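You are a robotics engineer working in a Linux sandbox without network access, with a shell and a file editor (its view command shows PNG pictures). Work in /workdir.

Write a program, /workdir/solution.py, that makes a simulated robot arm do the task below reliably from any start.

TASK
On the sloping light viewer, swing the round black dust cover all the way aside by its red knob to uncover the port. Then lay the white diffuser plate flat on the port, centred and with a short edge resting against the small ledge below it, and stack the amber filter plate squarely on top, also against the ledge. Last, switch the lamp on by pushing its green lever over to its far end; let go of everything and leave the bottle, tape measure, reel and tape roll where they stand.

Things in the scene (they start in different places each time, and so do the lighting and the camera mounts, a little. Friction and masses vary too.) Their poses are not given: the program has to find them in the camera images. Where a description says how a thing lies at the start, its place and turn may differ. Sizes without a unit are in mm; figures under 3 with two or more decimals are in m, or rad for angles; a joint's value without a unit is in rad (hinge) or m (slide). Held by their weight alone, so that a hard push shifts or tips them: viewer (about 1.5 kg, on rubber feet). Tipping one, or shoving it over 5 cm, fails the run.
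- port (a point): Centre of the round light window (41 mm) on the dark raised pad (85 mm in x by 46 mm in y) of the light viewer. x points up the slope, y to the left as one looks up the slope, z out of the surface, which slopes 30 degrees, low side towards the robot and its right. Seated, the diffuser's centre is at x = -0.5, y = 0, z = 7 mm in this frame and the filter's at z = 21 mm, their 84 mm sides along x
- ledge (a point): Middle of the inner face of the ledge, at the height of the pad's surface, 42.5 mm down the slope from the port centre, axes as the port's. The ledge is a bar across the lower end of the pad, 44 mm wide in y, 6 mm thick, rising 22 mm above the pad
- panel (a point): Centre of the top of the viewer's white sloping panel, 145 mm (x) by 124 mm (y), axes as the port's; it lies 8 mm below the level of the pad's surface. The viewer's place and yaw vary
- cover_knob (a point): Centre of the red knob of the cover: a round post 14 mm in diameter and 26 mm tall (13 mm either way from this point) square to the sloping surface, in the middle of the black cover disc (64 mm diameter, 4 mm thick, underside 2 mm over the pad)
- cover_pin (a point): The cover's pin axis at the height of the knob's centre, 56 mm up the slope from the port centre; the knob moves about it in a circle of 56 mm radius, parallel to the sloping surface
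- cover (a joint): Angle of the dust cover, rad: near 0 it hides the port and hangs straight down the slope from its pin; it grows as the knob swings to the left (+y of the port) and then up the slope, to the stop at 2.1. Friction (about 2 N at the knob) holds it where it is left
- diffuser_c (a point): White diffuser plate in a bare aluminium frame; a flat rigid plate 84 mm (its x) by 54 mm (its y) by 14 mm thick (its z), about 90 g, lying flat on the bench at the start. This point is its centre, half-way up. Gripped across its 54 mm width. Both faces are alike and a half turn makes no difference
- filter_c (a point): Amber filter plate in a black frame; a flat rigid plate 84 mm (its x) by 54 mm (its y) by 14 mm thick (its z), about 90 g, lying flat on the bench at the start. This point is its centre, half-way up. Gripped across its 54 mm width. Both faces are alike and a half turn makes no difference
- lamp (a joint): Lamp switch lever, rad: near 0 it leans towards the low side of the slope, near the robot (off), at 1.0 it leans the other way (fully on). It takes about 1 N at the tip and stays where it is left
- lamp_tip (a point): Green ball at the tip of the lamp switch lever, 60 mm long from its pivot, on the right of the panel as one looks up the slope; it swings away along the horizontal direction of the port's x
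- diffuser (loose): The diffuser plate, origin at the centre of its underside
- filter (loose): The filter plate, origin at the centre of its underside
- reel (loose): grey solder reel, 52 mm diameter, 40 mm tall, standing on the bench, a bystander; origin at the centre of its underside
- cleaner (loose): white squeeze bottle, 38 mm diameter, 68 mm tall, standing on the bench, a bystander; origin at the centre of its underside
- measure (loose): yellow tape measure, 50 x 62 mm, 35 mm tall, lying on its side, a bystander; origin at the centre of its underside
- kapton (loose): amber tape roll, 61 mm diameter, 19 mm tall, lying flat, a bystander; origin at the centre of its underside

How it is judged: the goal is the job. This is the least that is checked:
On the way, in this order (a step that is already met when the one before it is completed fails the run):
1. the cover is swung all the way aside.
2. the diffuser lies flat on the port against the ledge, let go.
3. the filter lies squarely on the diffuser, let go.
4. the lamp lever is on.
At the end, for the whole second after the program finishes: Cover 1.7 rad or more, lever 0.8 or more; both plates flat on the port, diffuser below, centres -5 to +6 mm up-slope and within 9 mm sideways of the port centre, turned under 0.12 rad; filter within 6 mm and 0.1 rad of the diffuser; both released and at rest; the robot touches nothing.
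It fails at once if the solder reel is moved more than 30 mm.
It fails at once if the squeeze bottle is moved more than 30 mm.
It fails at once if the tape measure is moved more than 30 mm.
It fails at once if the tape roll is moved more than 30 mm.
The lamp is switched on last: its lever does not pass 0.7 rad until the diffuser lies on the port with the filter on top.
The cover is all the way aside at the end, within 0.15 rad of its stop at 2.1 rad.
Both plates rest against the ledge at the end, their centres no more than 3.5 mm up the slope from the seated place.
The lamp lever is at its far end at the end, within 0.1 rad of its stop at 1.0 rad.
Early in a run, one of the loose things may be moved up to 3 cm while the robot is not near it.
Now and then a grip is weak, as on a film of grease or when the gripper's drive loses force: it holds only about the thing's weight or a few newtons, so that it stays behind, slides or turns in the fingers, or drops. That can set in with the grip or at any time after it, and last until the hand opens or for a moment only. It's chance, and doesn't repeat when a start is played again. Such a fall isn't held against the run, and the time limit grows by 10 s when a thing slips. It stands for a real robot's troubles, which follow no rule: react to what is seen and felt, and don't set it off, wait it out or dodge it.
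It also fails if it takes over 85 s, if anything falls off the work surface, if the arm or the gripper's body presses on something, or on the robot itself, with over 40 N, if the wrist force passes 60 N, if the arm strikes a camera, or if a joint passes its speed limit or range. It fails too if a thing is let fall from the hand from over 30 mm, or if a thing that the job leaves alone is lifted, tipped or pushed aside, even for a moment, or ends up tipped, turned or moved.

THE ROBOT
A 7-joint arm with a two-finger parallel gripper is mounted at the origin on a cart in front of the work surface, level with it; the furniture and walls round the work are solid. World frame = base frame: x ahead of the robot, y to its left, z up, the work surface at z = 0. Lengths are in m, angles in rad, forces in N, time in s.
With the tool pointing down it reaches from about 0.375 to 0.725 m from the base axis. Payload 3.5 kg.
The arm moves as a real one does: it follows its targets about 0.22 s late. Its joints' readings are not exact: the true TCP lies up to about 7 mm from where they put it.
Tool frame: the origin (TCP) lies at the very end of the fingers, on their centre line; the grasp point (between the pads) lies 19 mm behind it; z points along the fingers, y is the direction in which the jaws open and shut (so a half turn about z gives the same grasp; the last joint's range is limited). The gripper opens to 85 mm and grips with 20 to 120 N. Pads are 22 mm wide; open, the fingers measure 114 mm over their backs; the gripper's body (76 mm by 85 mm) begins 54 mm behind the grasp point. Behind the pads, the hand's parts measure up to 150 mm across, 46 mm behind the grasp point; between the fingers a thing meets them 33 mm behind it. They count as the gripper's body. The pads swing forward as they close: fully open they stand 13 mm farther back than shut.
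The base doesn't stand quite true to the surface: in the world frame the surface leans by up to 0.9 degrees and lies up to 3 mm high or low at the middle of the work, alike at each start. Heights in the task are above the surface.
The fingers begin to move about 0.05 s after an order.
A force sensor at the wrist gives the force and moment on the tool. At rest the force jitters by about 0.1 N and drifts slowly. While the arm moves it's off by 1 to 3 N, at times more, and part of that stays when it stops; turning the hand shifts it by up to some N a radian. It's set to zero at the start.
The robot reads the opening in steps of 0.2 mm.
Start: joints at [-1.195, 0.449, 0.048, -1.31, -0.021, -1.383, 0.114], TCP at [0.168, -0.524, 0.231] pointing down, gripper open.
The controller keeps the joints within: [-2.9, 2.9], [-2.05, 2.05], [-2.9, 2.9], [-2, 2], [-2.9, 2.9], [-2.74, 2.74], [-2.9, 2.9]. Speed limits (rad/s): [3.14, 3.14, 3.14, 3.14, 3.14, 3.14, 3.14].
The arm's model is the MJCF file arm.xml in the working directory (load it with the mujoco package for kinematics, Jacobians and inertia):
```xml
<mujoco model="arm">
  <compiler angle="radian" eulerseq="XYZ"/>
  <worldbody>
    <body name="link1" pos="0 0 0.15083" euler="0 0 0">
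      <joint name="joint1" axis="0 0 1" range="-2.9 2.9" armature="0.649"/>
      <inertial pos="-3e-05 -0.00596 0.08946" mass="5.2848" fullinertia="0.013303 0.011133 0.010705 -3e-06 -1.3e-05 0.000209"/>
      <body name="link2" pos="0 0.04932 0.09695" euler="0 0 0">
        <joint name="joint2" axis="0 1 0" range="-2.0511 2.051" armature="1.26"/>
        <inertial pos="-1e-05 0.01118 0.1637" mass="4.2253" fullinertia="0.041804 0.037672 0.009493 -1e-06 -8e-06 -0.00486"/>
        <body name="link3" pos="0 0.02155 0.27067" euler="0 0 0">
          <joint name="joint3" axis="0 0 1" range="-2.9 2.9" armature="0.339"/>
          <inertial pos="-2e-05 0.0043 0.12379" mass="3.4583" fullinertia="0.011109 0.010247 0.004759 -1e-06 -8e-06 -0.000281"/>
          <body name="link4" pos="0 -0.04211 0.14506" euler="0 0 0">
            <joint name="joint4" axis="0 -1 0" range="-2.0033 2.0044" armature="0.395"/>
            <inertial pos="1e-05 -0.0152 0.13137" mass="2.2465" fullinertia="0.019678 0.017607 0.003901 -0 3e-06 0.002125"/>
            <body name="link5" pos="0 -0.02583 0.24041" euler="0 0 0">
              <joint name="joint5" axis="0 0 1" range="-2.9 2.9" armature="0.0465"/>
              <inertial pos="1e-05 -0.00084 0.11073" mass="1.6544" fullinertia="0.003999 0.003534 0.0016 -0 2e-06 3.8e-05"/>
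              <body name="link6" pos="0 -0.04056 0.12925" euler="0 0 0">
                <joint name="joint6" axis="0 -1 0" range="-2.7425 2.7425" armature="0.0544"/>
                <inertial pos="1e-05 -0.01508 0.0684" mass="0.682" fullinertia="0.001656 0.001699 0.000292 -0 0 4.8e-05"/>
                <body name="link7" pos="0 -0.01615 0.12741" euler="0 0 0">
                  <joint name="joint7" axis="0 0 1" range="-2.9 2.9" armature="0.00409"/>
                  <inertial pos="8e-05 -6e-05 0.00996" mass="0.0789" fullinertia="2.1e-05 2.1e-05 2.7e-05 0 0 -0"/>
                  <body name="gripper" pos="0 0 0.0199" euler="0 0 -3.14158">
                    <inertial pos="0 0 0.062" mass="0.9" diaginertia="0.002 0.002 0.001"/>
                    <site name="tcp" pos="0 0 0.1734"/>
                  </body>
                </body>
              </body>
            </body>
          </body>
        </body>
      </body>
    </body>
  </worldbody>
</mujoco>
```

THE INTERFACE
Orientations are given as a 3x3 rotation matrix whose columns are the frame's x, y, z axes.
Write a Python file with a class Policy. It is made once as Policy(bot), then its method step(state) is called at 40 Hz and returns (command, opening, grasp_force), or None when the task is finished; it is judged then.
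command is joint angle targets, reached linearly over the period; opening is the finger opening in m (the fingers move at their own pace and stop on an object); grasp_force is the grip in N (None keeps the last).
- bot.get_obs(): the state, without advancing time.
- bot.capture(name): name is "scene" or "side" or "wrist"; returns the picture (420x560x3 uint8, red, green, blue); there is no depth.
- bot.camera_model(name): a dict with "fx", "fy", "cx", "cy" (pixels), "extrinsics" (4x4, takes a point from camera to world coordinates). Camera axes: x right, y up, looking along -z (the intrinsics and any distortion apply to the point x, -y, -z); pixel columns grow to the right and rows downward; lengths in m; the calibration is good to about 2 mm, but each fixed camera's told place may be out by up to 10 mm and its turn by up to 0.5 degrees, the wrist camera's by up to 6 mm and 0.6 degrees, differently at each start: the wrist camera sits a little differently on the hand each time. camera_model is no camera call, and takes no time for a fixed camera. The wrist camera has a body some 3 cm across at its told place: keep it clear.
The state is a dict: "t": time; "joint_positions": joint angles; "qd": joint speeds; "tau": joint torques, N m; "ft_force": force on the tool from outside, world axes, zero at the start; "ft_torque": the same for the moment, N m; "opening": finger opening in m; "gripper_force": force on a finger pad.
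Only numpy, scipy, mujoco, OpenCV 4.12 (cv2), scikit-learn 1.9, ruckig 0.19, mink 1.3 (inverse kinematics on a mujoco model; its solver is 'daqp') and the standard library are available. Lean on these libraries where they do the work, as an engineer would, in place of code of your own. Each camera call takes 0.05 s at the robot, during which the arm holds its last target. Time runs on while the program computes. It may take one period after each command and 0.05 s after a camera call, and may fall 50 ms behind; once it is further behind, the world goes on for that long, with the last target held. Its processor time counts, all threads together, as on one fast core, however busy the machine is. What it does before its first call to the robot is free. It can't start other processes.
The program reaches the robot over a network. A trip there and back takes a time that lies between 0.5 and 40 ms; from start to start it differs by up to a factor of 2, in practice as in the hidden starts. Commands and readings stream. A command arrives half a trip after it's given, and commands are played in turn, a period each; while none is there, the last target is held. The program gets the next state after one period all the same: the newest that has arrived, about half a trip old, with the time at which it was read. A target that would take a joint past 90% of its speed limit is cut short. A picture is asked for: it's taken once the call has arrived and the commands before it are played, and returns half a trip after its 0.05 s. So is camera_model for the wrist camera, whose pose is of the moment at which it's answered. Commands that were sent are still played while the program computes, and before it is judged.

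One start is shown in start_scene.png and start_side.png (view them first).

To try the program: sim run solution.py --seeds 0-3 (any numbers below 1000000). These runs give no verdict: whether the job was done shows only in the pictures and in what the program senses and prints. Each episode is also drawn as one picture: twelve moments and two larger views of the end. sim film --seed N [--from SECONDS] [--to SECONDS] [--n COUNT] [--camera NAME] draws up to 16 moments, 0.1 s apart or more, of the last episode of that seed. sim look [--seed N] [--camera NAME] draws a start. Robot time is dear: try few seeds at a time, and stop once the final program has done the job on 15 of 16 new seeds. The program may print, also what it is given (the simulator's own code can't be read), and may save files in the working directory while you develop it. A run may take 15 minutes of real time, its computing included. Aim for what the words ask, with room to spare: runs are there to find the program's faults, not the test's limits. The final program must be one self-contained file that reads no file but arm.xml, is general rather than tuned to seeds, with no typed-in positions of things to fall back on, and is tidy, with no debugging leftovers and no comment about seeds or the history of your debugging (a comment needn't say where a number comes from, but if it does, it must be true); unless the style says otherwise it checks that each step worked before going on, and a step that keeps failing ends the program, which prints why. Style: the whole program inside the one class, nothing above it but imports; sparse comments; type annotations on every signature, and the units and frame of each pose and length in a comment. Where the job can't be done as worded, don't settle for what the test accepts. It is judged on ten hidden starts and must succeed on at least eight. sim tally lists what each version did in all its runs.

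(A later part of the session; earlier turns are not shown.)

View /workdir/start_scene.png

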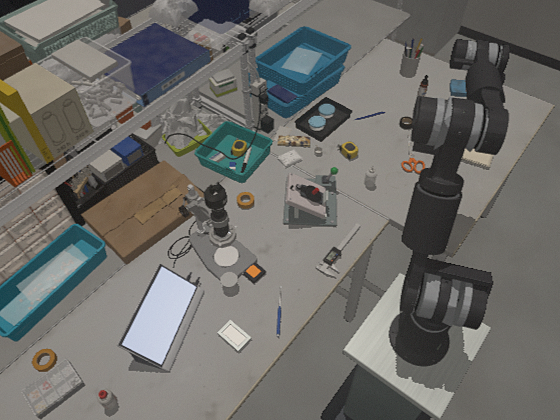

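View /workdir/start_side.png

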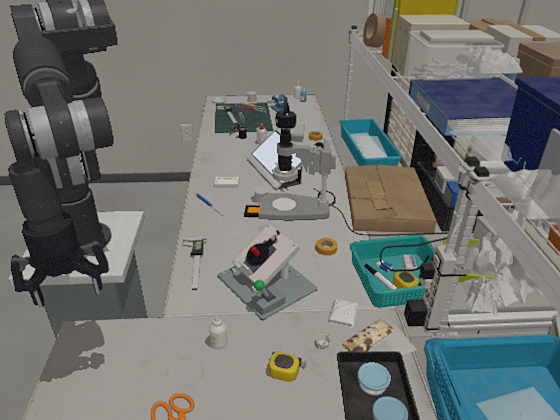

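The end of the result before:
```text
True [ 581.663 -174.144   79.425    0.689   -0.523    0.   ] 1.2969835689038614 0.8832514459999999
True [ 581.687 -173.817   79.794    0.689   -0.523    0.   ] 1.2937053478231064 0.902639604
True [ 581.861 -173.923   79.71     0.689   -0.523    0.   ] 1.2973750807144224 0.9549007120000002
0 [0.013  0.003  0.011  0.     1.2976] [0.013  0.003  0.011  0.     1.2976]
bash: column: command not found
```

```bash
cd /workdir && export OMP_NUM_THREADS=1 OPENBLAS_NUM_THREADS=1; python dev/loc.py > /tmp/loc.txt; grep -c "fail 0" /tmp/loc.txt; grep -E "fail [1-9]|False" /tmp/loc.txt; python - <<'E'
import re,numpy as np
for key in ('hold','True'):
    a=np.array([[float(x) for x in re.search(r'maxerr \[(.*?)\]',l).group(1).split()]+[float(re.search(r'(\d+)ms',l).group(1))] for l in open('/tmp/loc.txt') if 'maxerr [' in l and key in l]);print(key,len(a),a.max(0),np.median(a,0))
E
grep -n "_refine_port\|_cover_angle\|_locate\|def " dev/mock.py; sim run dev/rec.py --seeds 110
```

```text
67
hold 29 [5.290e-01 7.550e-01 1.642e+00 7.000e-03 3.040e+02] [2.23e-01 4.20e-01 4.24e-01 4.00e-03 2.20e+02]
True 38 [2.19e-01 5.20e-01 2.04e+00 5.00e-03 2.86e+02] [2.20e-02 1.70e-02 6.05e-02 0.00e+00 1.67e+02]
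6:    def get_obs(s):return dict(joint_positions=Q0,t=0)
7:    def camera_model(s,n):return dict(extrinsics=np.eye(4))
9:    def setup(s,r):
13:    def _shoot(s,n):return s.Shot(None,None,None,None,s._here())
14:    def _blobs(s,*a):return []
15:    def _calibrate(s,sh):return True
16:    def _guess_port(s,sh):return s.true
17:    def _fit_port(s,*a):return s.true,1
18:    def _cover_angle(s,sh):a=s.cov;s.cov=2.1 if getattr(s,'sw',0) else a;return s.cov
19:    def _lever_angle(s,sh):return 1. if s.sw>1 else 0.
20:    def _swing(s,*a):yield from super()._swing(*a);s.sw=getattr(s,'sw',0)+1
21:    def _search(s,sh,n,pl,rad,c):s.n=n;return [(s.pl[n]@(s._shift(*s.r.normal(0,.008,2),0)@s._turn(z=s.r.normal(0,.06)) if rad>.3 else np.eye(4)))]
22:    def _fit_plate(s,sh,n,g,*a):return g,1
23:    def _lay(s,seat,h):yield from super()._lay(seat,h);s.pl[s.n]=s.true@seat
seed 110: ran (76.69 s, 3.59 s of it while the program computed)
  peaks (forces smoothed over 0.04 s; joint_speed as a share of its limit): {'wrist_N': 16.43, 'joint_speed': 0.68}
  printed:
      4.2 s: the red handle is not where it was
       place t=4.2 red False [array([-27.8, -11.6])]
       place t=7.5 red True [array([-2.1,  0.2])]
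       probe t=7.5-8.8 v=0.04 hit=False went 27.0 of 27.0
       place t=8.8 red True [array([-2.1,  0.4])]
       probe t=12.2-13.1 v=0.004 hit=True went 1.8 of 5.0
     16.2 s: cover aside at 2.08 rad
       probe t=23.0-24.3 v=0.025 hit=False went 20.0 of 20.0
     25.1 s: the diffuser slipped out of the fingers
       probe t=30.3-31.6 v=0.025 hit=False went 20.0 of 20.0
       hold t=32.8 (array([  0.13,   0.04, -13.98]), 0.0) sup 0.95 F 42.7 0.0528
       place t=36.9 red True [array([-0.2, -0.4])]
       hold t=37.0 (array([ -0.03,  -0.06, -14.42]), 0.0) sup 0.98 F 42.7 0.0528
       probe t=38.3-39.6 v=0.006 hit=True went 4.7 of 7.0
       probe t=40.8-41.7 v=0.006 hit=True went 3.4 of 7.0
       probe t=41.7-42.8 v=0.006 hit=False went 1.2 of 1.2
     44.4 s: diffuser seated at [-1.4  0.5 13.9] mm, turned -0.000 rad
       probe t=50.8-52.0 v=0.025 hit=False went 20.0 of 20.0
       hold t=53.2 (array([  0.11,  -0.09, -12.99]), 0.0) sup 0.9 F 43.6 0.0528
       place t=56.9 red True [array([ 0.1, -0.5])]
       hold t=57.2 (array([  0.01,  -0.12, -13.31]), 0.042) sup 0.9 F 43.6 0.0528
       probe t=58.4-60.4 v=0.006 hit=True went 5.2 of 7.0
       probe t=61.3-62.2 v=0.006 hit=True went 3.0 of 7.0
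       probe t=62.2-63.4 v=0.006 hit=False went 1.4 of 1.4
     65.0 s: filter seated at [-1.6 -1.  28.1] mm, turned -0.006 rad
       place t=68.8 green True [array([-0.4, -0.1])]
       probe t=68.8-70.4 v=0.04 hit=False went 39.8 of 39.8
       place t=70.4 green True [array([-0.9,  0.4])]
       probe t=72.6-73.4 v=0.004 hit=True went 0.9 of 4.6
     75.2 s: lamp on, lever at 0.98 rad
       data/r_2261631.pkl mount [ 3.83 -1.49  5.08] port [ 581.31 -173.97   79.95] 0.69 supports [0.99, 0, 0.86, 0.93, 0, 0.85, 0, 0, 0.91, 0, 0.92, 0.95, 0.96, 1.0, 0.95, 0, 0.98, 0.87, 0, 1.0, 1.0, 0.9, 0, 0.9, 1.0, 0, 0, 0, 0]
seed 110 drawn, picture: /workdir/pics/film_41_110.png
1 run
```

```bash
cd /workdir && cat > dev/loc3.py <<'E'
exec(open('/workdir/dev/loc.py').read().split('for f in sorted')[0])
W=[];G=[]
for f in sorted(glob.glob('data/r_*.pkl'))[::2]:
    d=pickle.load(open(f,'rb'));S=d['shots']
    for i,s in enumerate(S[:9]):
        if s['name']!='wrist' or i<2 or s['opening']<.08:continue
        sh=P.Shot(*s['shot']);P.port=s['port'];P.cover=.1;P.holding=False
        if np.linalg.norm(sh.tool[:3,3]-P.port[:3,3])>.1 or not P._locate(sh):continue
        ref=P.port.copy();a=rng.uniform(0,6.28);P.port=P._shift(.03*np.cos(a),.03*np.sin(a),0)@ref;P.cover=.1
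        for g,c in list(P._port_guesses(sh)):
            T,su=P._fit_port(sh,g,c)
            if su>.4:T,su=P._fit_port(sh,T,c)
            e=xyz(np.linalg.inv(ref)@T);(W if np.abs(e[:3]).max()>3 or abs(e[3])>.02 else G).append((round(su,2),*e[:4].round(2)))
print(len(W),len(G));print(np.array(sorted(W)[-12:]));print(np.percentile([g[0] for g in G],[0,5,25,50]))
E
OMP_NUM_THREADS=1 python dev/loc3.py
```

```text
260 188
[[  0.39  -2.1    3.44   0.26  -0.1 ]
 [  0.4   -2.98 -35.54   1.4   -0.01]
 [  0.44   0.02 -36.77   0.97  -0.  ]
 [  0.45  -0.28 -36.76  -4.14  -0.  ]
 [  0.46  -0.31 -36.85  -4.45  -0.  ]
 [  0.47  -0.84   1.56   2.12  -0.05]
 [  0.56  -0.36  -1.86  -2.34   0.03]
 [  0.56  -0.2    3.75   0.02  -0.05]
 [  0.6   -0.05   1.06   0.13  -0.03]
 [  0.62  -0.95   4.46   1.7   -0.07]
 [  0.63  -0.93   0.98  -0.84  -0.03]
 [  0.65  -0.34   0.93  -0.26  -0.02]]
[0.71  0.86  0.91  0.955]
```

```bash
cd /workdir && cat > /tmp/e.py <<'E'
import sys;sys.path[:0]=['/workdir/dev']
from ed import Ed
e=Ed()
e.rep("if 0.4 < fit[1] < 0.85:","if 0.4 < fit[1] < 0.75:")
e.rep("if support > 0.85:\n                break","if support > 0.75:\n                break")
e.rep('''        if not (yield from self._in_place(colour, handle(start))):
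            return
        blocked = yield from self._probe(hand(start, 0.0), 0.04, 8.0)
        if not blocked and (yield from self._in_place(colour, handle(start))):
''','''        if ((yield from self._in_place(colour, handle(start)))
                and not (yield from self._probe(hand(start, 0.0), 0.04, 8.0))
                and (yield from self._in_place(colour, handle(start)))):
''')
e.rep('''        """Brings the held plate (tool frame, m) over its seat (port frame, m), just higher than the ledge."""
''','''        """Brings the held plate (tool frame, m) over its seat (port frame, m), just higher than the ledge.

        If the viewer has been moved meanwhile, it is found again.
        """
''')
e.save()
E
python /tmp/e.py; awk 'length>120' solution.py; python -m pyflakes solution.py 2>/dev/null; sed -n 88,200p solution.py; md5sum solution.py; sim run solution.py --seeds 200-203
```

```text

    # ---- the job ----

    def _job(self) -> Steps:
        yield from self._find_viewer()
        yield from self._open_cover()
        seat = self._shift(self.SEAT_X, 0, self.PLATE[2])  # plate pose, port frame, m
        diffuser = yield from self._install("diffuser", seat)
        seat = self._shift(self.SEAT_X, diffuser[1, 3], 2 * self.PLATE[2]) @ self._turn(z=self._yaw(diffuser) / 2)
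        yield from self._install("filter", seat)
        yield from self._switch_on()

    def _find_viewer(self) -> Steps:
        calibrated = self._calibrate(self._shoot("wrist"))
        guess = self._guess_port(self._shoot("scene"))
        if guess is None:
            guess = self._guess_port(self._shoot("side"))
        if guess is None:
            raise self.Failure("the fixed cameras do not show the knob and the lever")
        self.port = guess
        for attempt in range(self.TRIES):
            yield from self._travel(self._port_view(attempt))
            shot = yield from self._look()
            if not calibrated:
                calibrated = self._calibrate(shot)
                shot = self._shoot("wrist")
            if calibrated and self._locate(shot):
                return
        raise self.Failure("the wrist camera cannot make out the " + ("viewer" if calibrated else "fingers"))

    def _port_view(self, attempt: int = 0) -> np.ndarray:
        """Tool pose (world, m) for looking at the port; each new attempt stands a little aside."""
        return self.port @ self._shift(0.010, (0.0, 0.012, -0.012)[attempt % 3], 0.065) @ self.FLIP

    def _open_cover(self) -> Steps:
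        for attempt in range(self.TRIES + 1):
            if self._locate((yield from self._look())):
                if self.cover > self.COVER_STOP - 0.07:
                    self._say(f"cover aside at {self.cover:.2f} rad")
                    return
                if attempt < self.TRIES:
                    yield from self._swing(self._knob, "red", self.cover, self.COVER_STOP,
                                           self.COVER_ARM, self.KNOB_RADIUS, 0.0)
            self.opening = self.JAWS_WIDE
            yield from self._travel(self._port_view(attempt))
        raise self.Failure("the cover is not seen at its stop")

    def _switch_on(self) -> Steps:
        view = self._ball(self.LEVER_STOP / 2) @ self._shift(-0.01, 0, 0.06) @ self.FLIP  # tool pose, world, m
        for attempt in range(self.TRIES + 1):
            self.opening = self.JAWS_WIDE
            yield from self._travel(self._shift(0, 0, 0.01 * attempt) @ view)
            angle = self._lever_angle((yield from self._look()))
            if angle is not None and angle > self.LEVER_STOP - 0.06:
                self._say(f"lamp on, lever at {angle:.2f} rad")
                return
            if angle is not None and attempt < self.TRIES:
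                yield from self._swing(self._ball, "green", angle, self.LEVER_STOP,
                                       self.LEVER_ARM, self.BALL_RADIUS, 1.0)
        raise self.Failure("the lever is not seen at its far end")

    def _swing(self, handle: Callable[[float], np.ndarray], colour: str, start: float, stop: float, arm: float,
               radius: float, roll: float) -> Steps:
        """Takes a round handle loosely between the pads and pushes it until its stop is felt.

        handle gives its world pose (m) at an angle, y the way to push; arm and radius are in m.
        roll is 1 if it rolls up the pad: the pad then rises with it, lest friction lock it.
        """
        play = 0.007  # either side of the handle, m

        def hand(angle: float, lead: float = play) -> np.ndarray:
            depth = 0.005 + roll * radius * (stop - angle)  # of the fingertips below the handle's centre, m
            return handle(angle) @ self._shift(0, lead, -depth) @ self.FLIP

        self.opening = 2 * (radius + play)
        yield from self._travel(handle(start) @ self._shift(0, 0, 0.022) @ self.FLIP, hand(start))
        if ((yield from self._in_place(colour, handle(start)))
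                and not (yield from self._probe(hand(start, 0.0), 0.04, 8.0))
                and (yield from self._in_place(colour, handle(start)))):
            near = max(start, stop - 0.002 / arm)  # the last 2 mm go by feel
            yield from self._move(hand(start), 0.03)
            knots = [self.q]
            for angle in np.linspace(start, near, 10)[1:]:
                knots.append(self._ik(hand(angle), knots[-1]))
            jammed = self._guard(8.0)
            duration = (near - start) * arm / 0.05
            if (yield from self._follow(knots, duration, 0.35, jammed)) or (yield from self._settle(jammed)):
                yield from self._halt()
            else:
                yield from self._probe(hand(stop + 0.003 / arm), 0.004, 1.5)
            yield from self._move(self._here() @ self._shift(0, play, 0), 0.05)
        yield from self._move(self._here() @ self._shift(0, 0, -0.035), 0.15)

    def _in_place(self, colour: str, handle: np.ndarray) -> Steps:
        """Whether the red or green handle is still seen at this pose (world, m)."""
        offsets = self._blobs((yield from self._look()), colour, handle)
        if any(np.linalg.norm(offset) < 0.008 for offset in offsets):
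            return True
        self._say(f"the {colour} handle is not where it was")
        return False

    def _install(self, name: str, seat: np.ndarray) -> Steps:
        """Lays a plate on its seat (port frame, m) and returns its pose as seen there, port frame."""
        plate, last = None, None
        for _ in range(self.TRIES + 1):
            if plate is None:
                plate = yield from self._find_plate(name, last)
            if self._seated(plate, seat) is None:
                try:
                    plate = yield from self._transfer(name, plate, seat)
                except self.Slip:
                    self._say(f"the {name} slipped out of the fingers")
                    self.holding, plate = False, None
a63bdc1c602413febead96db2687b799  solution.py
seed 200: ran (61.31 s, 2.69 s of it while the program computed)
  peaks (forces smoothed over 0.04 s; joint_speed as a share of its limit): {'wrist_N': 17.45, 'joint_speed': 0.67}
  printed:
     13.3 s: cover aside at 2.09 rad
     32.0 s: diffuser seated at [-0.7  0.6 13.7] mm, turned -0.012 rad
     49.8 s: filter seated at [-0.9  1.1 28.1] mm, turned -0.001 rad
     59.9 s: lamp on, lever at 1.01 rad
seed 201: ran (62.67 s, 1.85 s of it while the program computed)
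  peaks (forces smoothed over 0.04 s; joint_speed as a share of its limit): {'wrist_N': 13.65, 'joint_speed': 0.66}
  printed:
      3.8 s: the red handle is not where it was
     15.8 s: cover aside at 2.09 rad
     33.3 s: diffuser seated at [-0.5  0.6 13.9] mm, turned -0.003 rad
     51.2 s: filter seated at [-0.8  0.9 28.1] mm, turned 0.001 rad
     61.3 s: lamp on, lever at 1.01 rad
seed 202: ran (61.83 s, 2.14 s of it while the program computed)
  peaks (forces smoothed over 0.04 s; joint_speed as a share of its limit): {'wrist_N': 15.29, 'joint_speed': 0.66}
  printed:
     12.8 s: cover aside at 2.08 rad
     32.0 s: diffuser seated at [-0.6  0.1 13.8] mm, turned 0.001 rad
     49.9 s: filter seated at [-0.8  0.6 28.2] mm, turned 0.000 rad
     60.5 s: lamp on, lever at 0.99 rad
seed 203: ran (61.57 s, 1.91 s of it while the program computed)
  peaks (forces smoothed over 0.04 s; joint_speed as a share of its limit): {'wrist_N': 14.17, 'joint_speed': 0.67}
  printed:
     12.9 s: cover aside at 2.08 rad
     31.3 s: diffuser seated at [-0.9  0.5 13.9] mm, turned 0.003 rad
     50.0 s: filter seated at [-0.8  0.8 28.1] mm, turned 0.002 rad
     60.2 s: lamp on, lever at 1.01 rad
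seed 200 drawn, picture: /workdir/pics/film_45_200.png
seed 201 drawn, picture: /workdir/pics/film_45_201.png
seed 202 drawn, picture: /workdir/pics/film_45_202.png
seed 203 drawn, picture: /workdir/pics/film_45_203.png
4 run
```

```bash
cd /workdir && sim run solution.py --seeds 204-207 | grep -v drawn
```

```text
seed 204: ran (60.19 s, 1.63 s of it while the program computed)
  peaks (forces smoothed over 0.04 s; joint_speed as a share of its limit): {'wrist_N': 15.67, 'joint_speed': 0.66}
  printed:
     12.8 s: cover aside at 2.09 rad
     30.3 s: diffuser seated at [-0.5  0.5 14. ] mm, turned 0.004 rad
     48.6 s: filter seated at [-0.7  0.8 28.2] mm, turned 0.003 rad
     58.8 s: lamp on, lever at 1.02 rad
seed 205: ran (61.6 s, 1.66 s of it while the program computed)
  peaks (forces smoothed over 0.04 s; joint_speed as a share of its limit): {'wrist_N': 16.92, 'joint_speed': 0.69}
  printed:
     12.8 s: cover aside at 2.08 rad
     30.8 s: diffuser seated at [-0.5  0.3 13.9] mm, turned 0.002 rad
     49.6 s: filter seated at [-0.6  0.6 28.3] mm, turned 0.001 rad
     60.2 s: lamp on, lever at 1.02 rad
seed 206: ran (64.46 s, 3.25 s of it while the program computed)
  peaks (forces smoothed over 0.04 s; joint_speed as a share of its limit): {'wrist_N': 13.91, 'joint_speed': 0.68}
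  printed:
     12.9 s: cover aside at 2.08 rad
     31.4 s: diffuser seated at [-0.7  0.2 14.1] mm, turned 0.006 rad
     52.6 s: filter seated at [-0.9  0.4 28.3] mm, turned 0.004 rad
     63.1 s: lamp on, lever at 1.01 rad
seed 207: ran (60.5 s, 2.75 s of it while the program computed)
  peaks (forces smoothed over 0.04 s; joint_speed as a share of its limit): {'wrist_N': 18.15, 'joint_speed': 0.66}
  printed:
     13.0 s: cover aside at 2.08 rad
     30.5 s: diffuser seated at [-0.6  1.1 13.8] mm, turned 0.004 rad
     48.4 s: filter seated at [-0.9  1.9 28.2] mm, turned 0.001 rad
     59.1 s: lamp on, lever at 1.01 rad
4 run
```

```bash
cd /workdir && python dev/ends.py 200 201 202 203 204 205 206 207 && sim run solution.py --seeds 208-211 | grep -v drawn
```

View /tmp/e.png

```text
seed 208: ran (65.4 s, 2.27 s of it while the program computed)
  peaks (forces smoothed over 0.04 s; joint_speed as a share of its limit): {'wrist_N': 17.5, 'joint_speed': 0.71}
  printed:
     12.6 s: cover aside at 2.08 rad
     33.2 s: diffuser seated at [-0.7  0.4 14. ] mm, turned 0.002 rad
     53.4 s: filter seated at [-1.   0.9 28.2] mm, turned -0.003 rad
     64.0 s: lamp on, lever at 1.01 rad
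seed 209: ran (61.07 s, 2.02 s of it while the program computed)
  peaks (forces smoothed over 0.04 s; joint_speed as a share of its limit): {'wrist_N': 14.16, 'joint_speed': 0.72}
  printed:
     12.6 s: cover aside at 2.07 rad
     31.6 s: diffuser seated at [-1.   0.4 13.9] mm, turned -0.006 rad
     49.6 s: filter seated at [-1.5  0.9 28.2] mm, turned 0.003 rad
     59.7 s: lamp on, lever at 0.98 rad
seed 210: ran (78.5 s, 2.9 s of it while the program computed)
  peaks (forces smoothed over 0.04 s; joint_speed as a share of its limit): {'wrist_N': 14.88, 'joint_speed': 0.68}
  printed:
     12.7 s: cover aside at 2.08 rad
     20.6 s: the diffuser slipped out of the fingers
     38.8 s: diffuser seated at [-0.6  0.5 13.8] mm, turned 0.003 rad
     48.0 s: the filter is not held firmly; putting it back
     48.2 s: the filter slipped out of the fingers
     66.3 s: filter seated at [-1.   1.1 28.1] mm, turned 0.002 rad
     77.1 s: lamp on, lever at 1.00 rad
seed 211: ran (62.53 s, 1.72 s of it while the program computed)
  peaks (forces smoothed over 0.04 s; joint_speed as a share of its limit): {'wrist_N': 16.39, 'joint_speed': 0.67}
  printed:
     13.0 s: cover aside at 2.08 rad
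     31.2 s: diffuser seated at [-0.4  0.3 14.1] mm, turned 0.001 rad
     50.2 s: filter seated at [-0.8  1.  28.1] mm, turned 0.001 rad
     61.1 s: lamp on, lever at 1.01 rad
4 run
```

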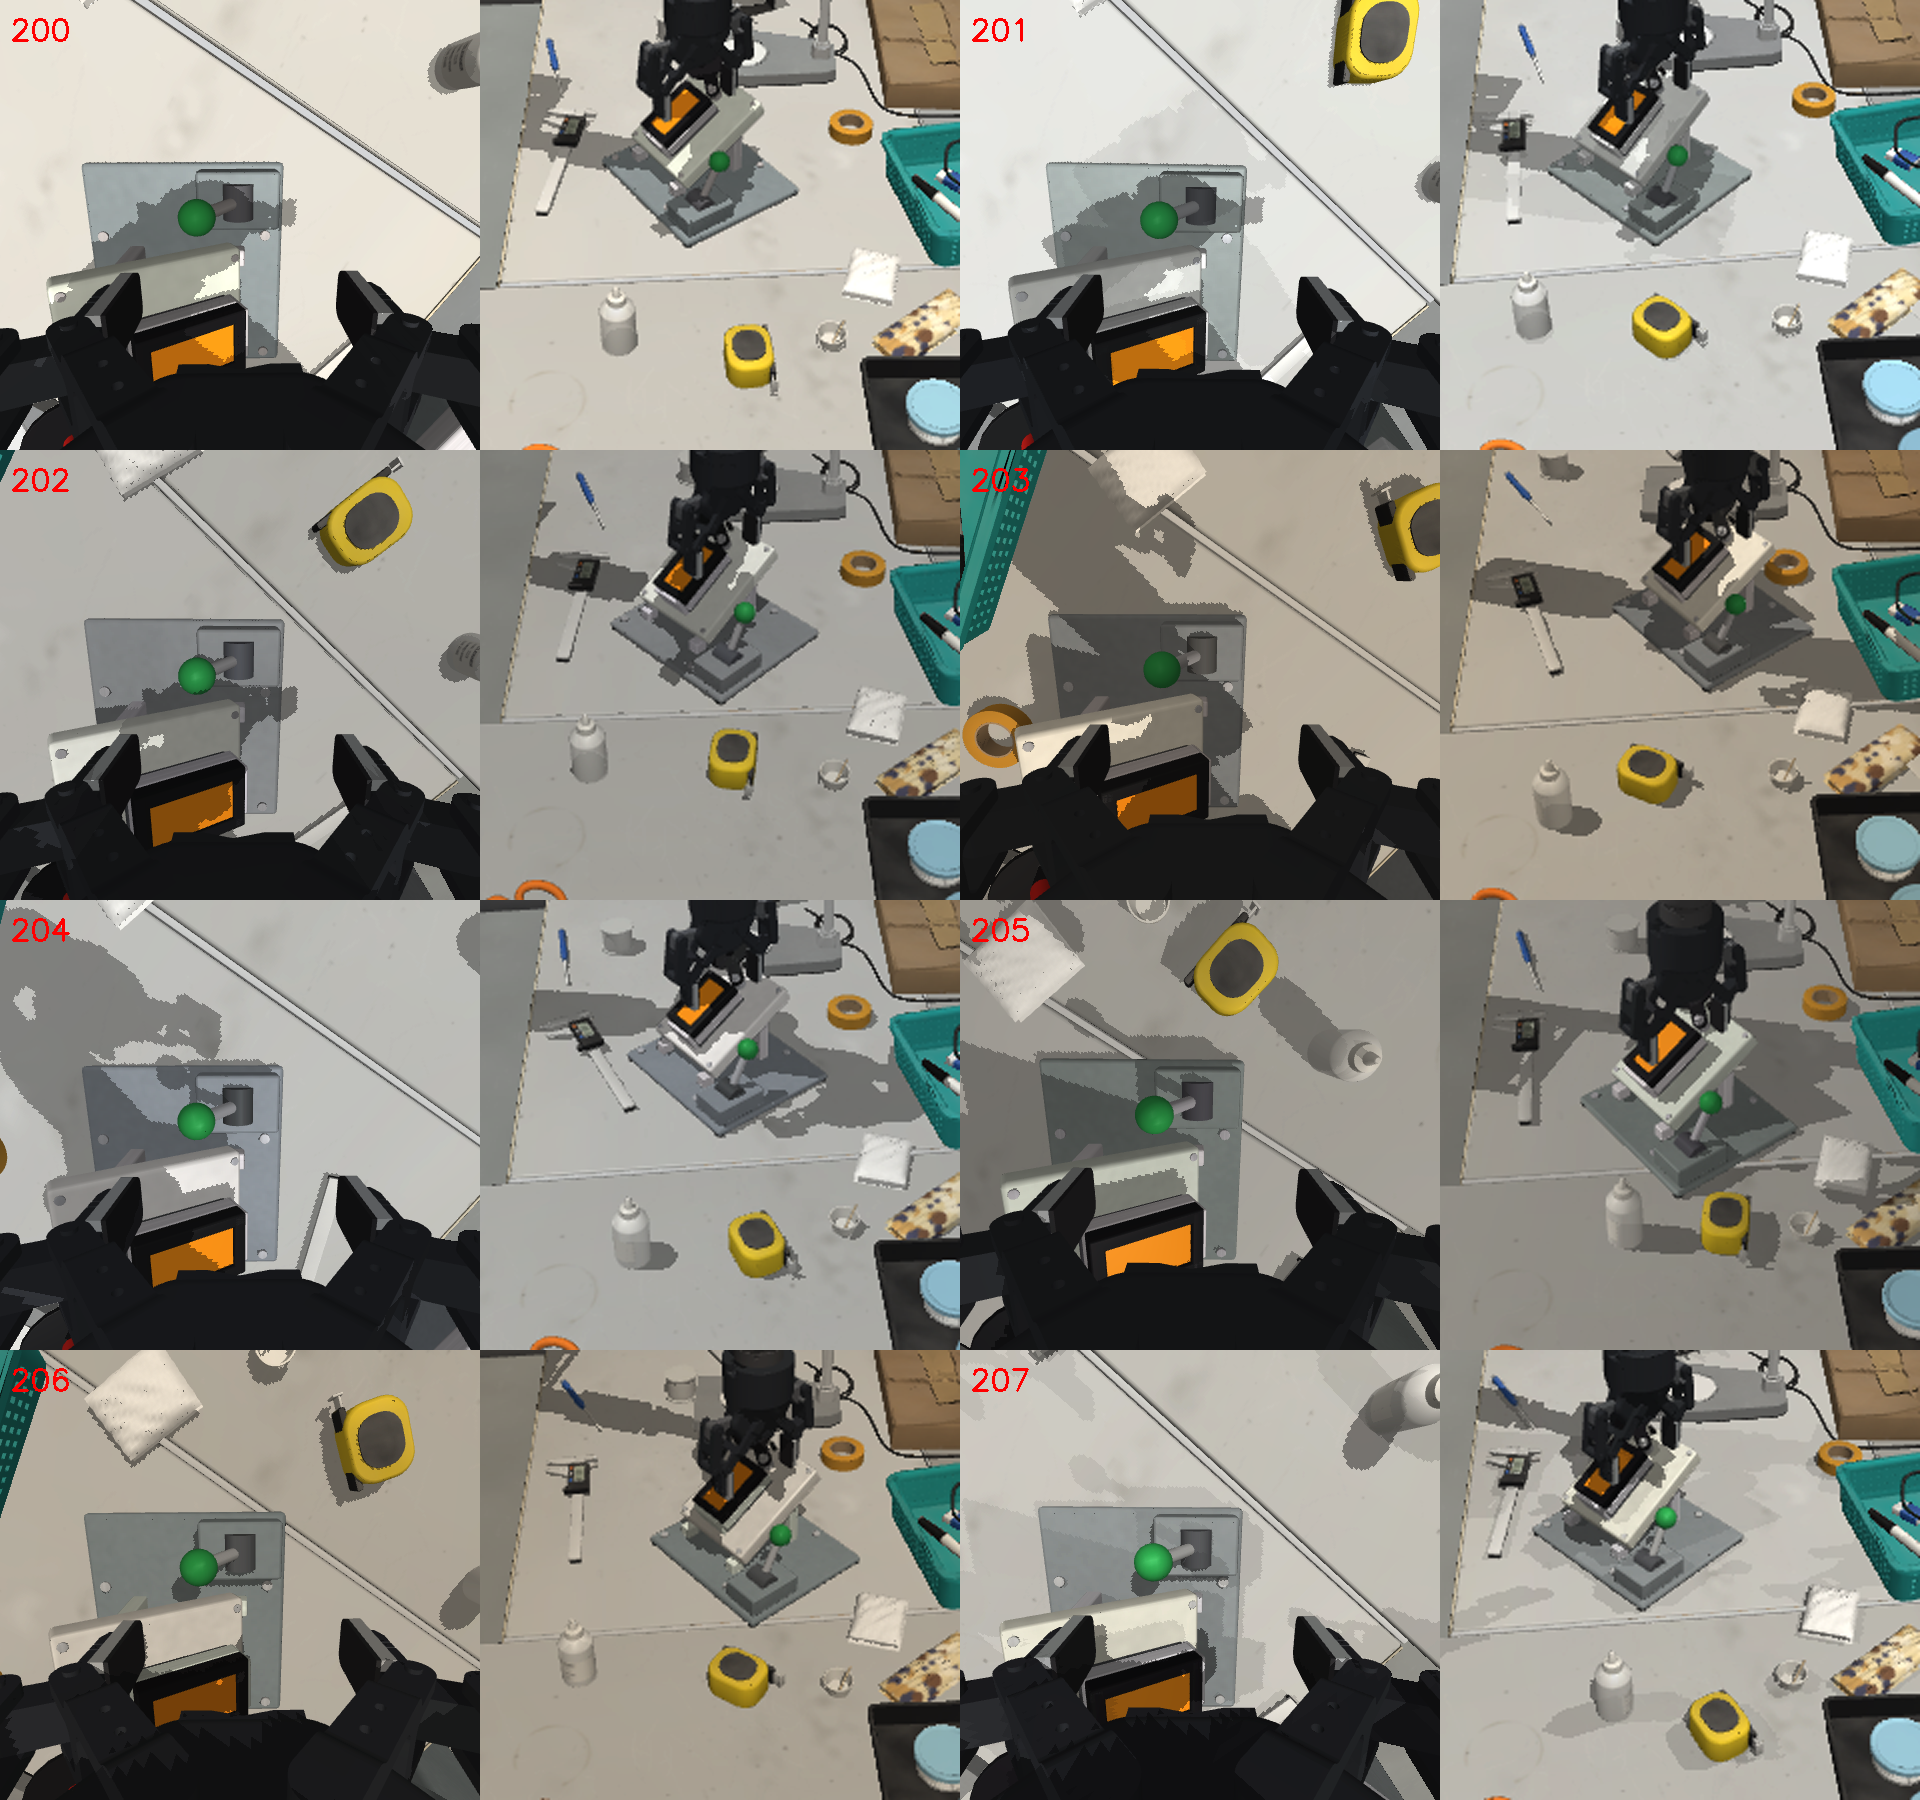

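```bash
cd /workdir && sim run solution.py --seeds 212-215 | grep -v drawn; python dev/ends.py 208 209 210 211 212 213 214 215; sim tally; md5sum solution.py
```

View /tmp/e.png

```text
seed 212: ran (82.98 s, 3.17 s of it while the program computed)
  peaks (forces smoothed over 0.04 s; joint_speed as a share of its limit): {'wrist_N': 40.61, 'joint_speed': 0.68}
  printed:
     13.1 s: cover aside at 2.09 rad
     50.5 s: diffuser seated at [-0.2  0.7 14.2] mm, turned -0.005 rad
     70.6 s: filter seated at [-0.7  1.3 28.3] mm, turned 0.001 rad
     81.6 s: lamp on, lever at 1.01 rad
seed 213: ran (71.87 s, 3.88 s of it while the program computed)
  peaks (forces smoothed over 0.04 s; joint_speed as a share of its limit): {'wrist_N': 13.06, 'joint_speed': 0.66}
  printed:
      3.8 s: the red handle is not where it was
     15.1 s: cover aside at 2.08 rad
     23.7 s: the diffuser is not held firmly; putting it back
     41.6 s: diffuser seated at [-0.8  0.2 13.8] mm, turned -0.001 rad
     60.1 s: filter seated at [-1.3  0.8 28.1] mm, turned 0.000 rad
     70.5 s: lamp on, lever at 1.01 rad
seed 214: ran (68.58 s, 2.45 s of it while the program computed)
  peaks (forces smoothed over 0.04 s; joint_speed as a share of its limit): {'wrist_N': 13.14, 'joint_speed': 0.67}
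  printed:
     12.7 s: cover aside at 2.09 rad
     31.1 s: diffuser seated at [-0.2  0.1 13.7] mm, turned 0.004 rad
     39.0 s: the filter slipped out of the fingers
     56.8 s: filter seated at [-0.6  0.4 28.1] mm, turned 0.001 rad
     67.2 s: lamp on, lever at 1.00 rad
seed 215: ran (63.58 s, 1.68 s of it while the program computed)
  peaks (forces smoothed over 0.04 s; joint_speed as a share of its limit): {'wrist_N': 17.35, 'joint_speed': 0.68}
  printed:
     13.0 s: cover aside at 2.09 rad
     33.2 s: diffuser seated at [-0.3  0.4 13.9] mm, turned 0.002 rad
     51.7 s: filter seated at [-0.8  0.9 28.3] mm, turned 0.002 rad
     62.2 s: lamp on, lever at 1.02 rad
4 run
version 1, dev/probe0.py: 2 runs, on seeds 0-1; peak wrist force 0 N, highest fall 0 mm, largest shift of a thing to be left alone 0 mm
version 2, dev/survey.py: 1 runs, on seeds 0; peak wrist force 14 N, highest fall 0 mm, largest shift of a thing to be left alone 0 mm
version 3, dev/rec.py: 8 runs, on seeds 0-7; peak wrist force 37 N, highest fall 20 mm, largest shift of a thing to be left alone 0 mm
version 4, dev/drop.py: 5 runs, on seeds 8-9; peak wrist force 34 N, highest fall 55 mm, largest shift of a thing to be left alone 31 mm
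version 5, dev/rec.py: 2 runs, on seeds 14,59; peak wrist force 16 N, highest fall 0 mm, largest shift of a thing to be left alone 0 mm
version 6, solution.py: 16 runs, on seeds 100-115; peak wrist force 18 N, highest fall 0 mm, largest shift of a thing to be left alone 0 mm
version 7, dev/cov.py: 3 runs, on seeds 110,114-115; peak wrist force 15 N, highest fall 0 mm, largest shift of a thing to be left alone 0 mm
version 8, dev/rec.py: 3 runs, on seeds 110,114; peak wrist force 16 N, highest fall 0 mm, largest shift of a thing to be left alone 0 mm
version 9, dev/late.py: 1 runs, on seeds 115; peak wrist force 18 N, highest fall 0 mm, largest shift of a thing to be left alone 0 mm
version 10, solution.py as it stands: 16 runs, on seeds 200-215; peak wrist force 41 N, highest fall 12 mm, largest shift of a thing to be left alone 0 mm
a63bdc1c602413febead96db2687b799  solution.py
```

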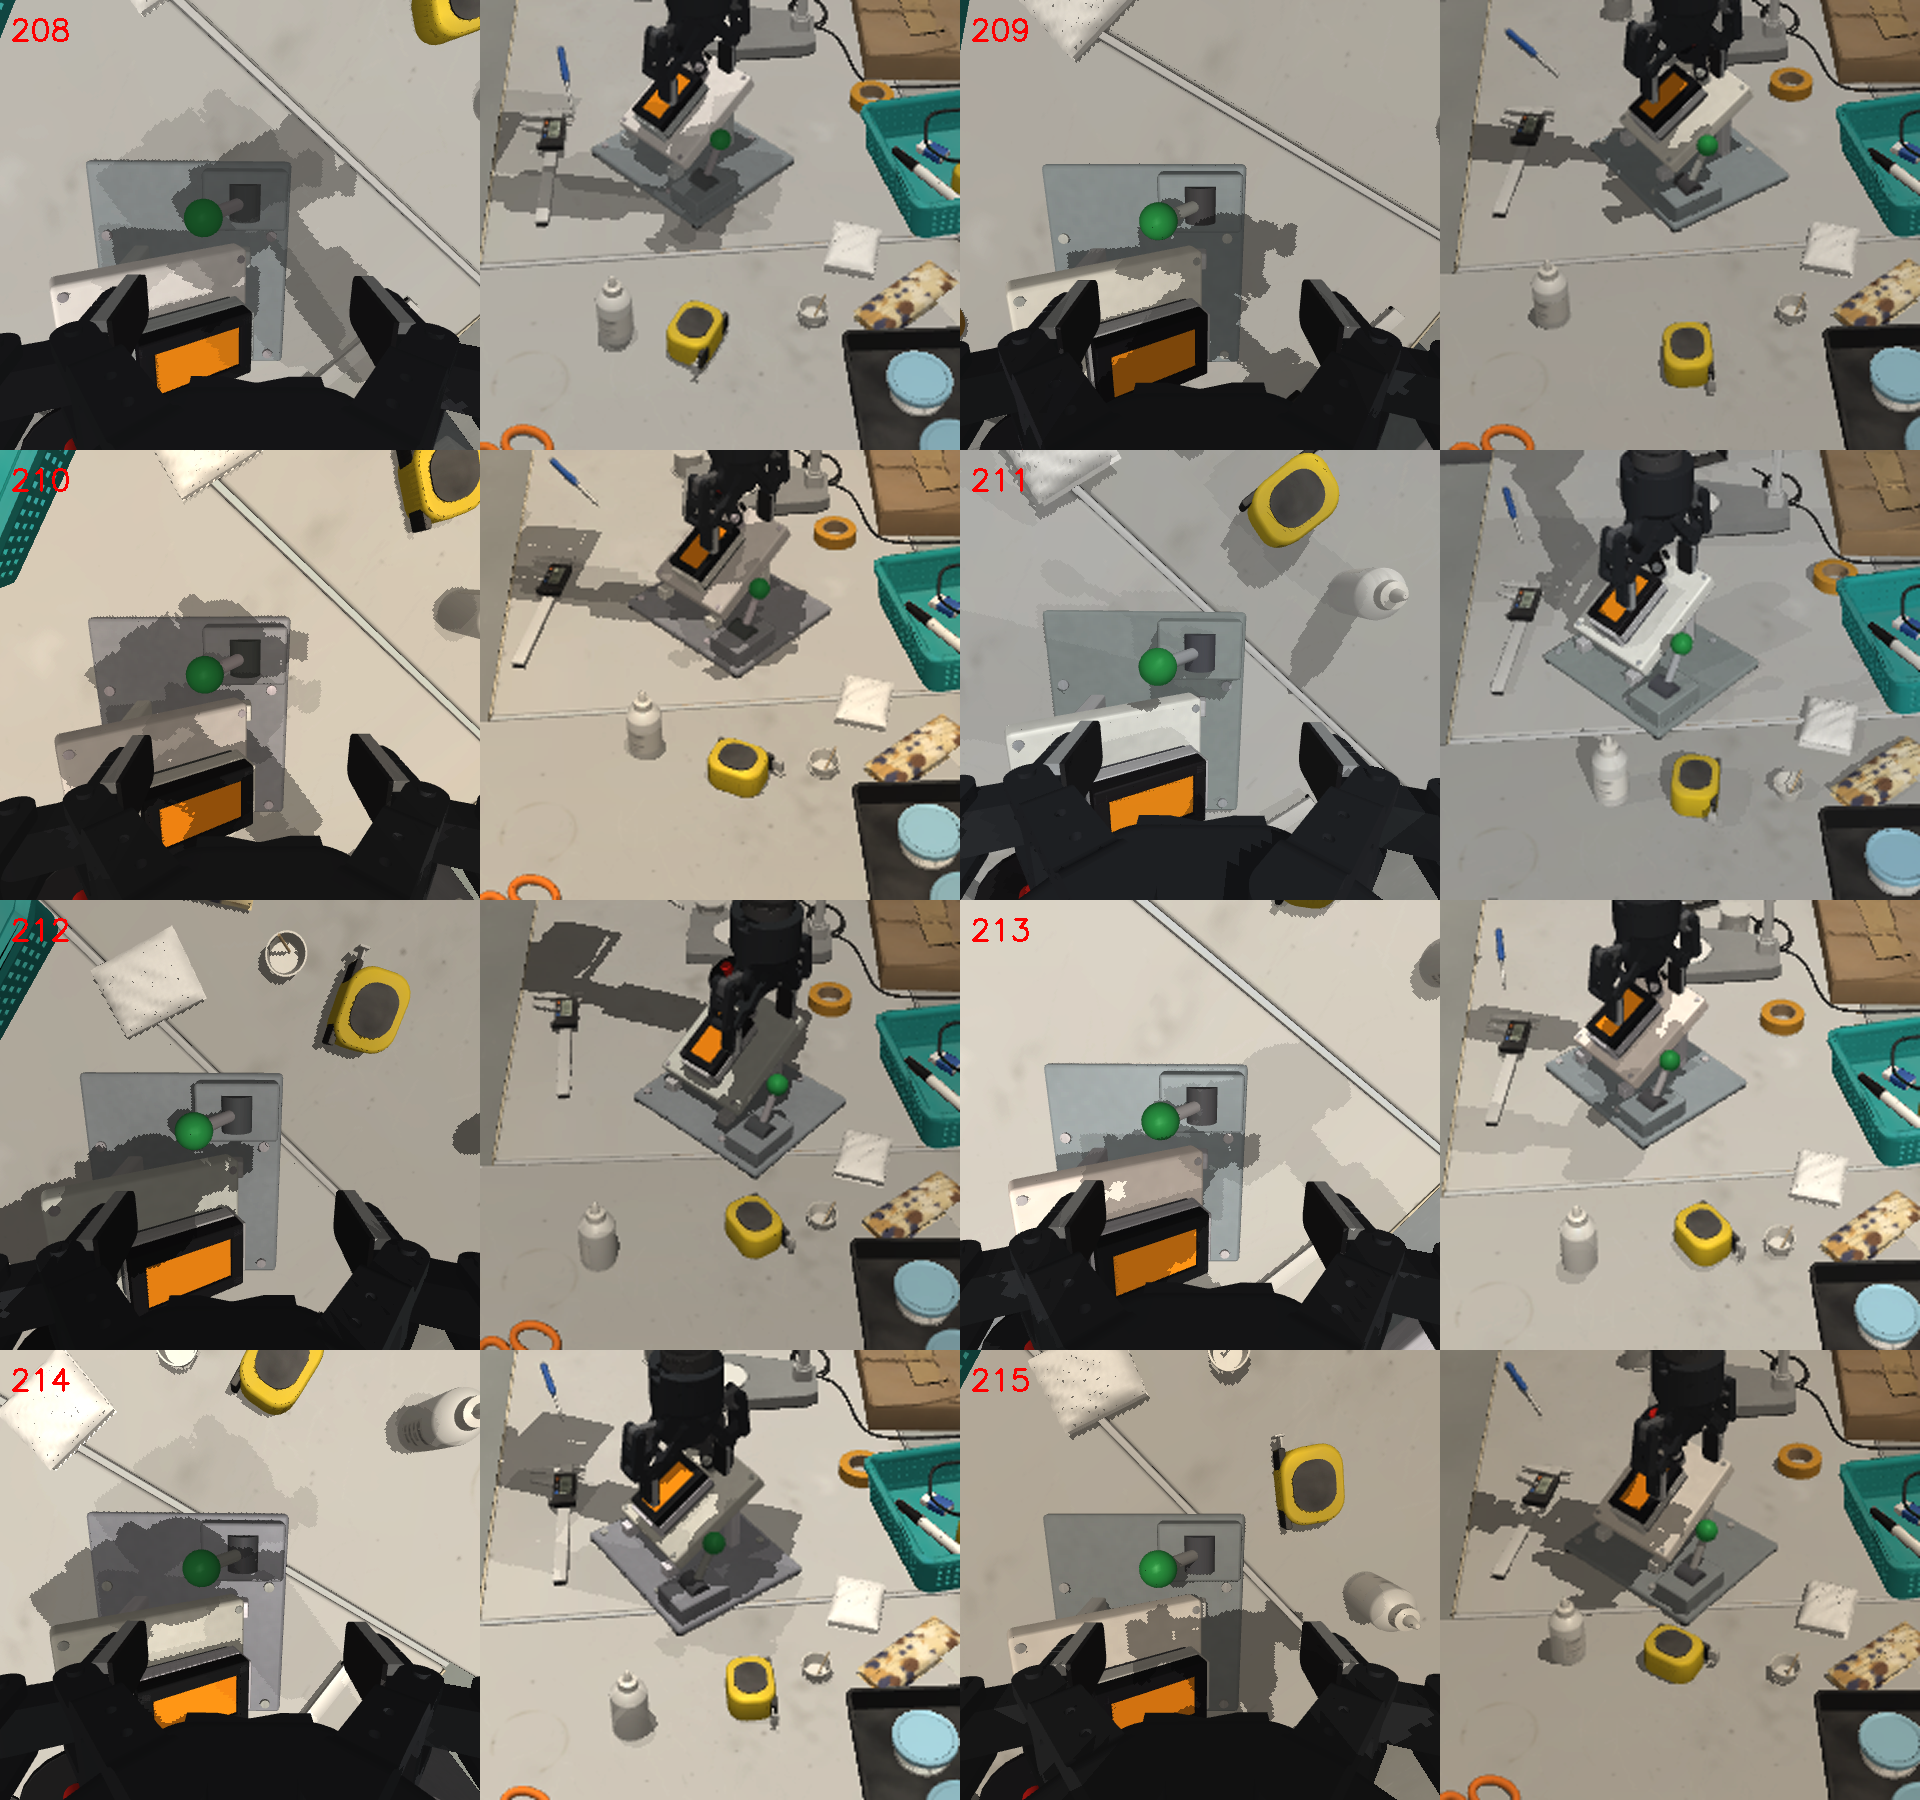

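```bash
cd /workdir && sim film --seed 212 --from 14 --to 51 --n 16 --camera wrist; sim film --seed 212 --from 20 --to 50 --n 16 --camera side
```

```text
picture: /workdir/pics/part_3_212.png
picture: /workdir/pics/part_4_212.png
```

View /workdir/pics/part_3_212.png

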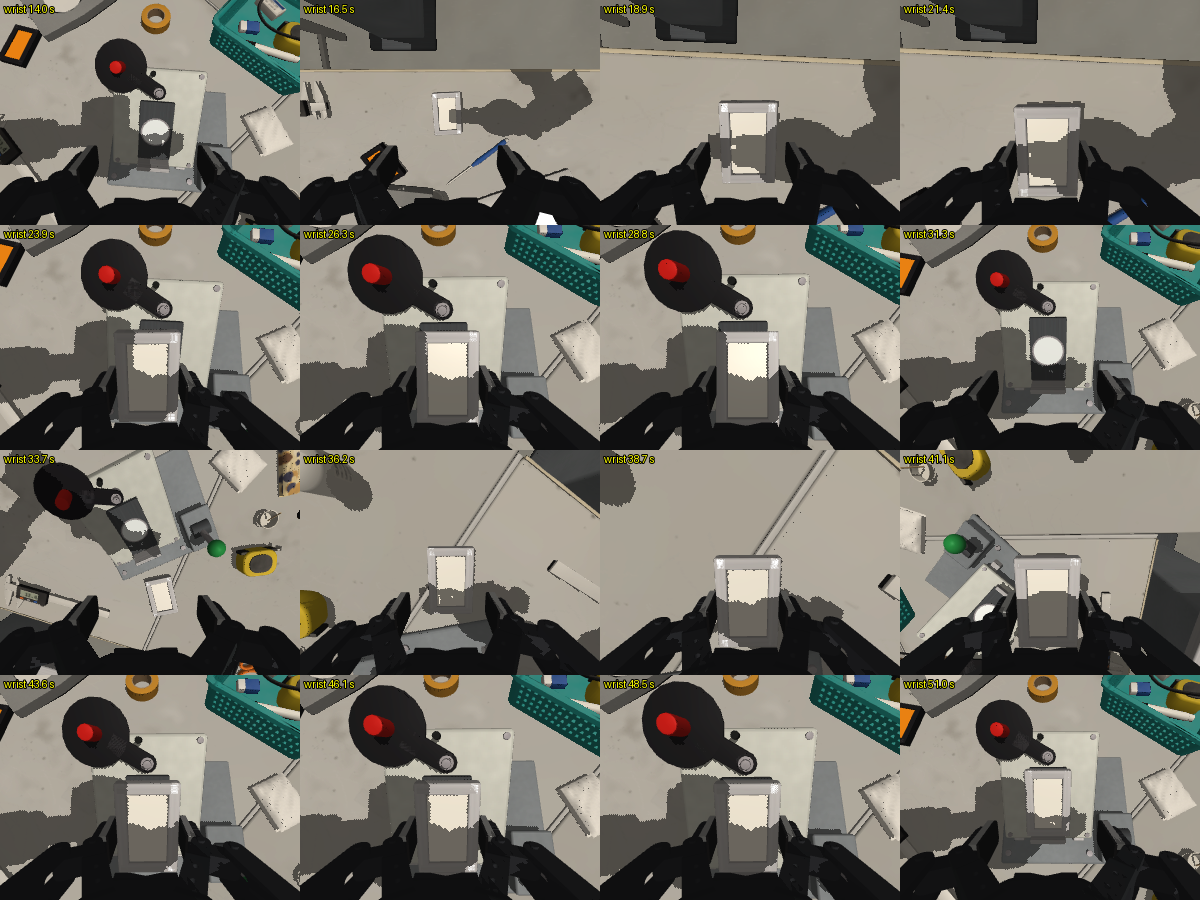

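```bash
cd /workdir && sim film --seed 212 --from 24 --to 31.5 --n 16 --camera wrist; sim film --seed 212 --from 25 --to 31 --n 16 --camera side; python - <<'E'
import cv2,numpy as np,glob
a,b=[cv2.imread(f'pics/part_{i}_212.png') for i in (5,6)];print(a.shape,b.shape)
t=[cv2.resize(b[r*225+40:r*225+130,c*300+100:c*300+220],(300,225),interpolation=cv2.INTER_CUBIC) for r in range(4) for c in range(4)]
cv2.imwrite('/tmp/m.png',np.hstack([a,np.vstack([np.hstack(t[i:i+4]) for i in range(0,16,4)])]))
E
```

View /tmp/m.png

```text
picture: /workdir/pics/part_5_212.png
picture: /workdir/pics/part_6_212.png
(900, 1200, 3) (900, 1200, 3)
```

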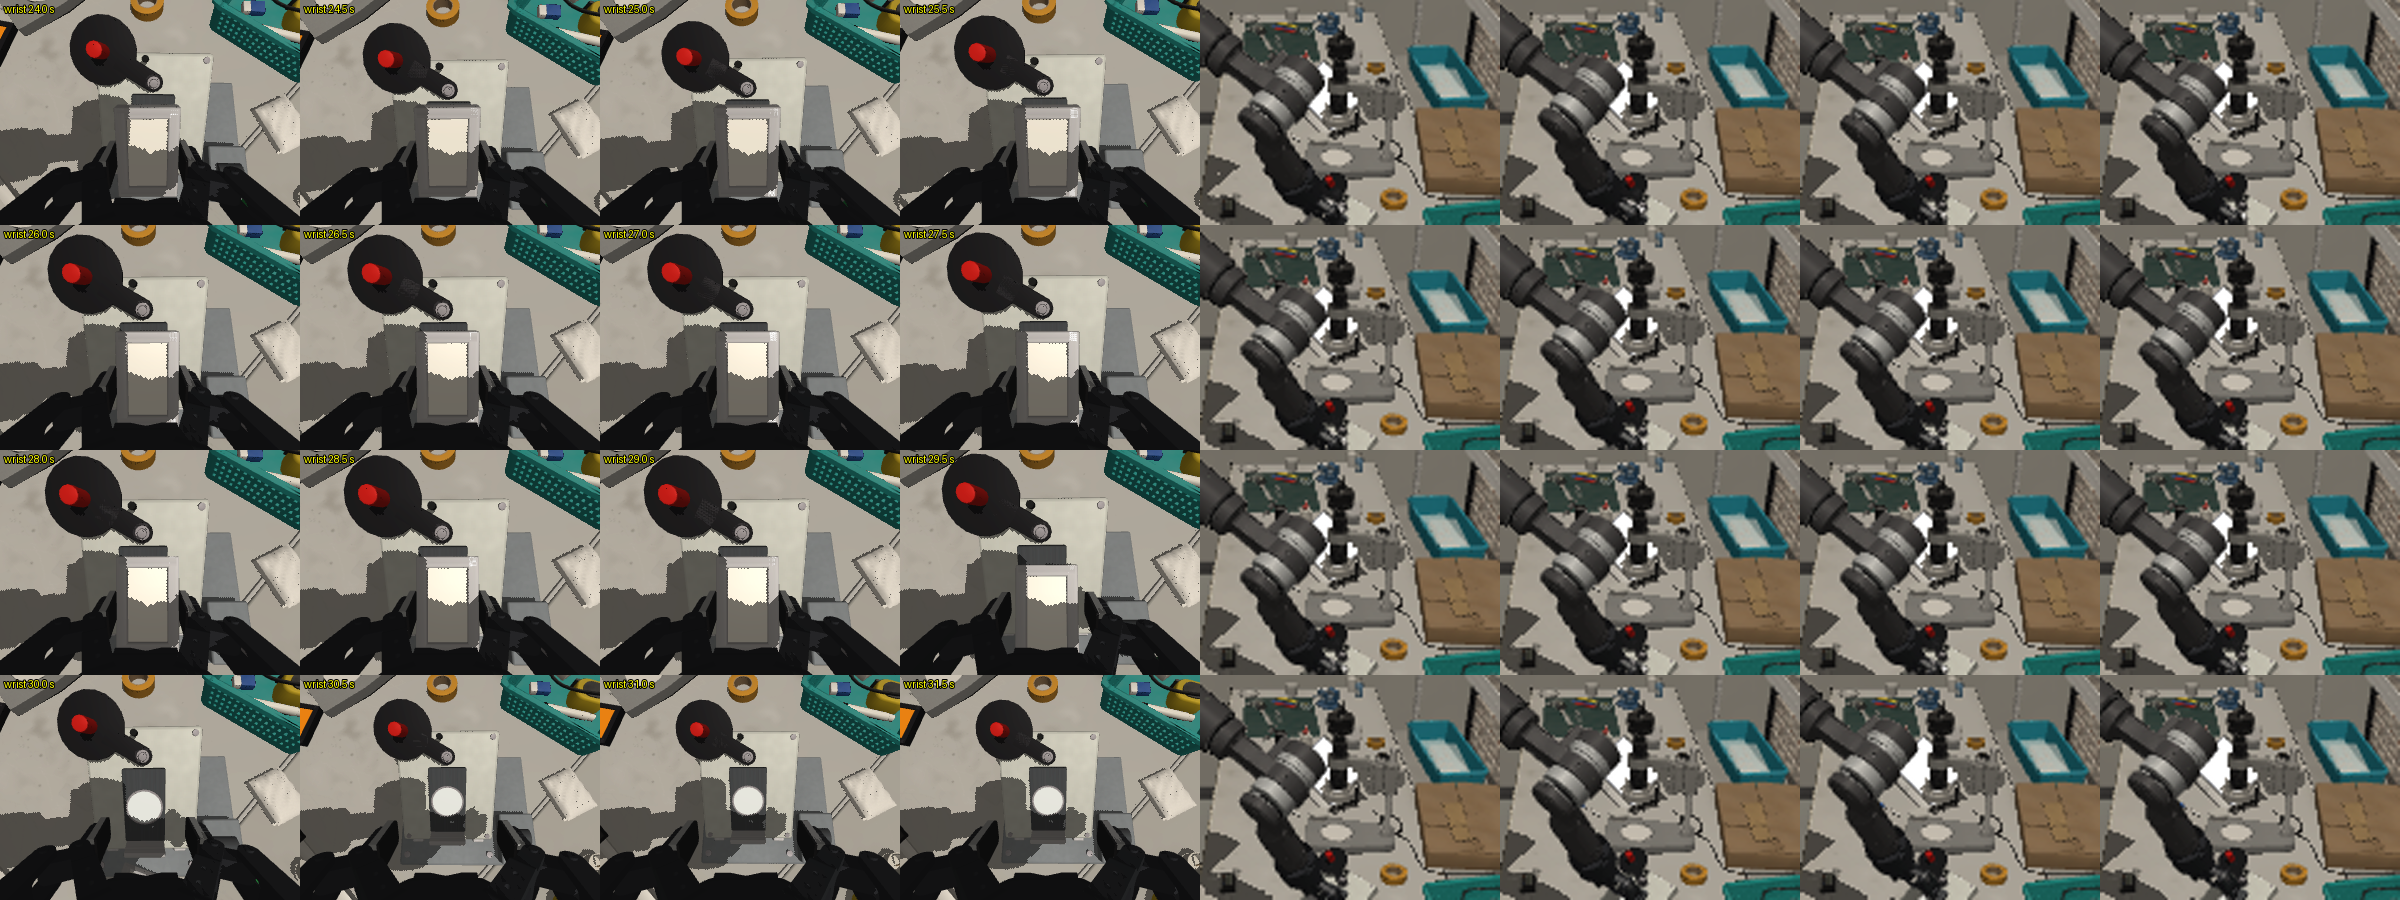

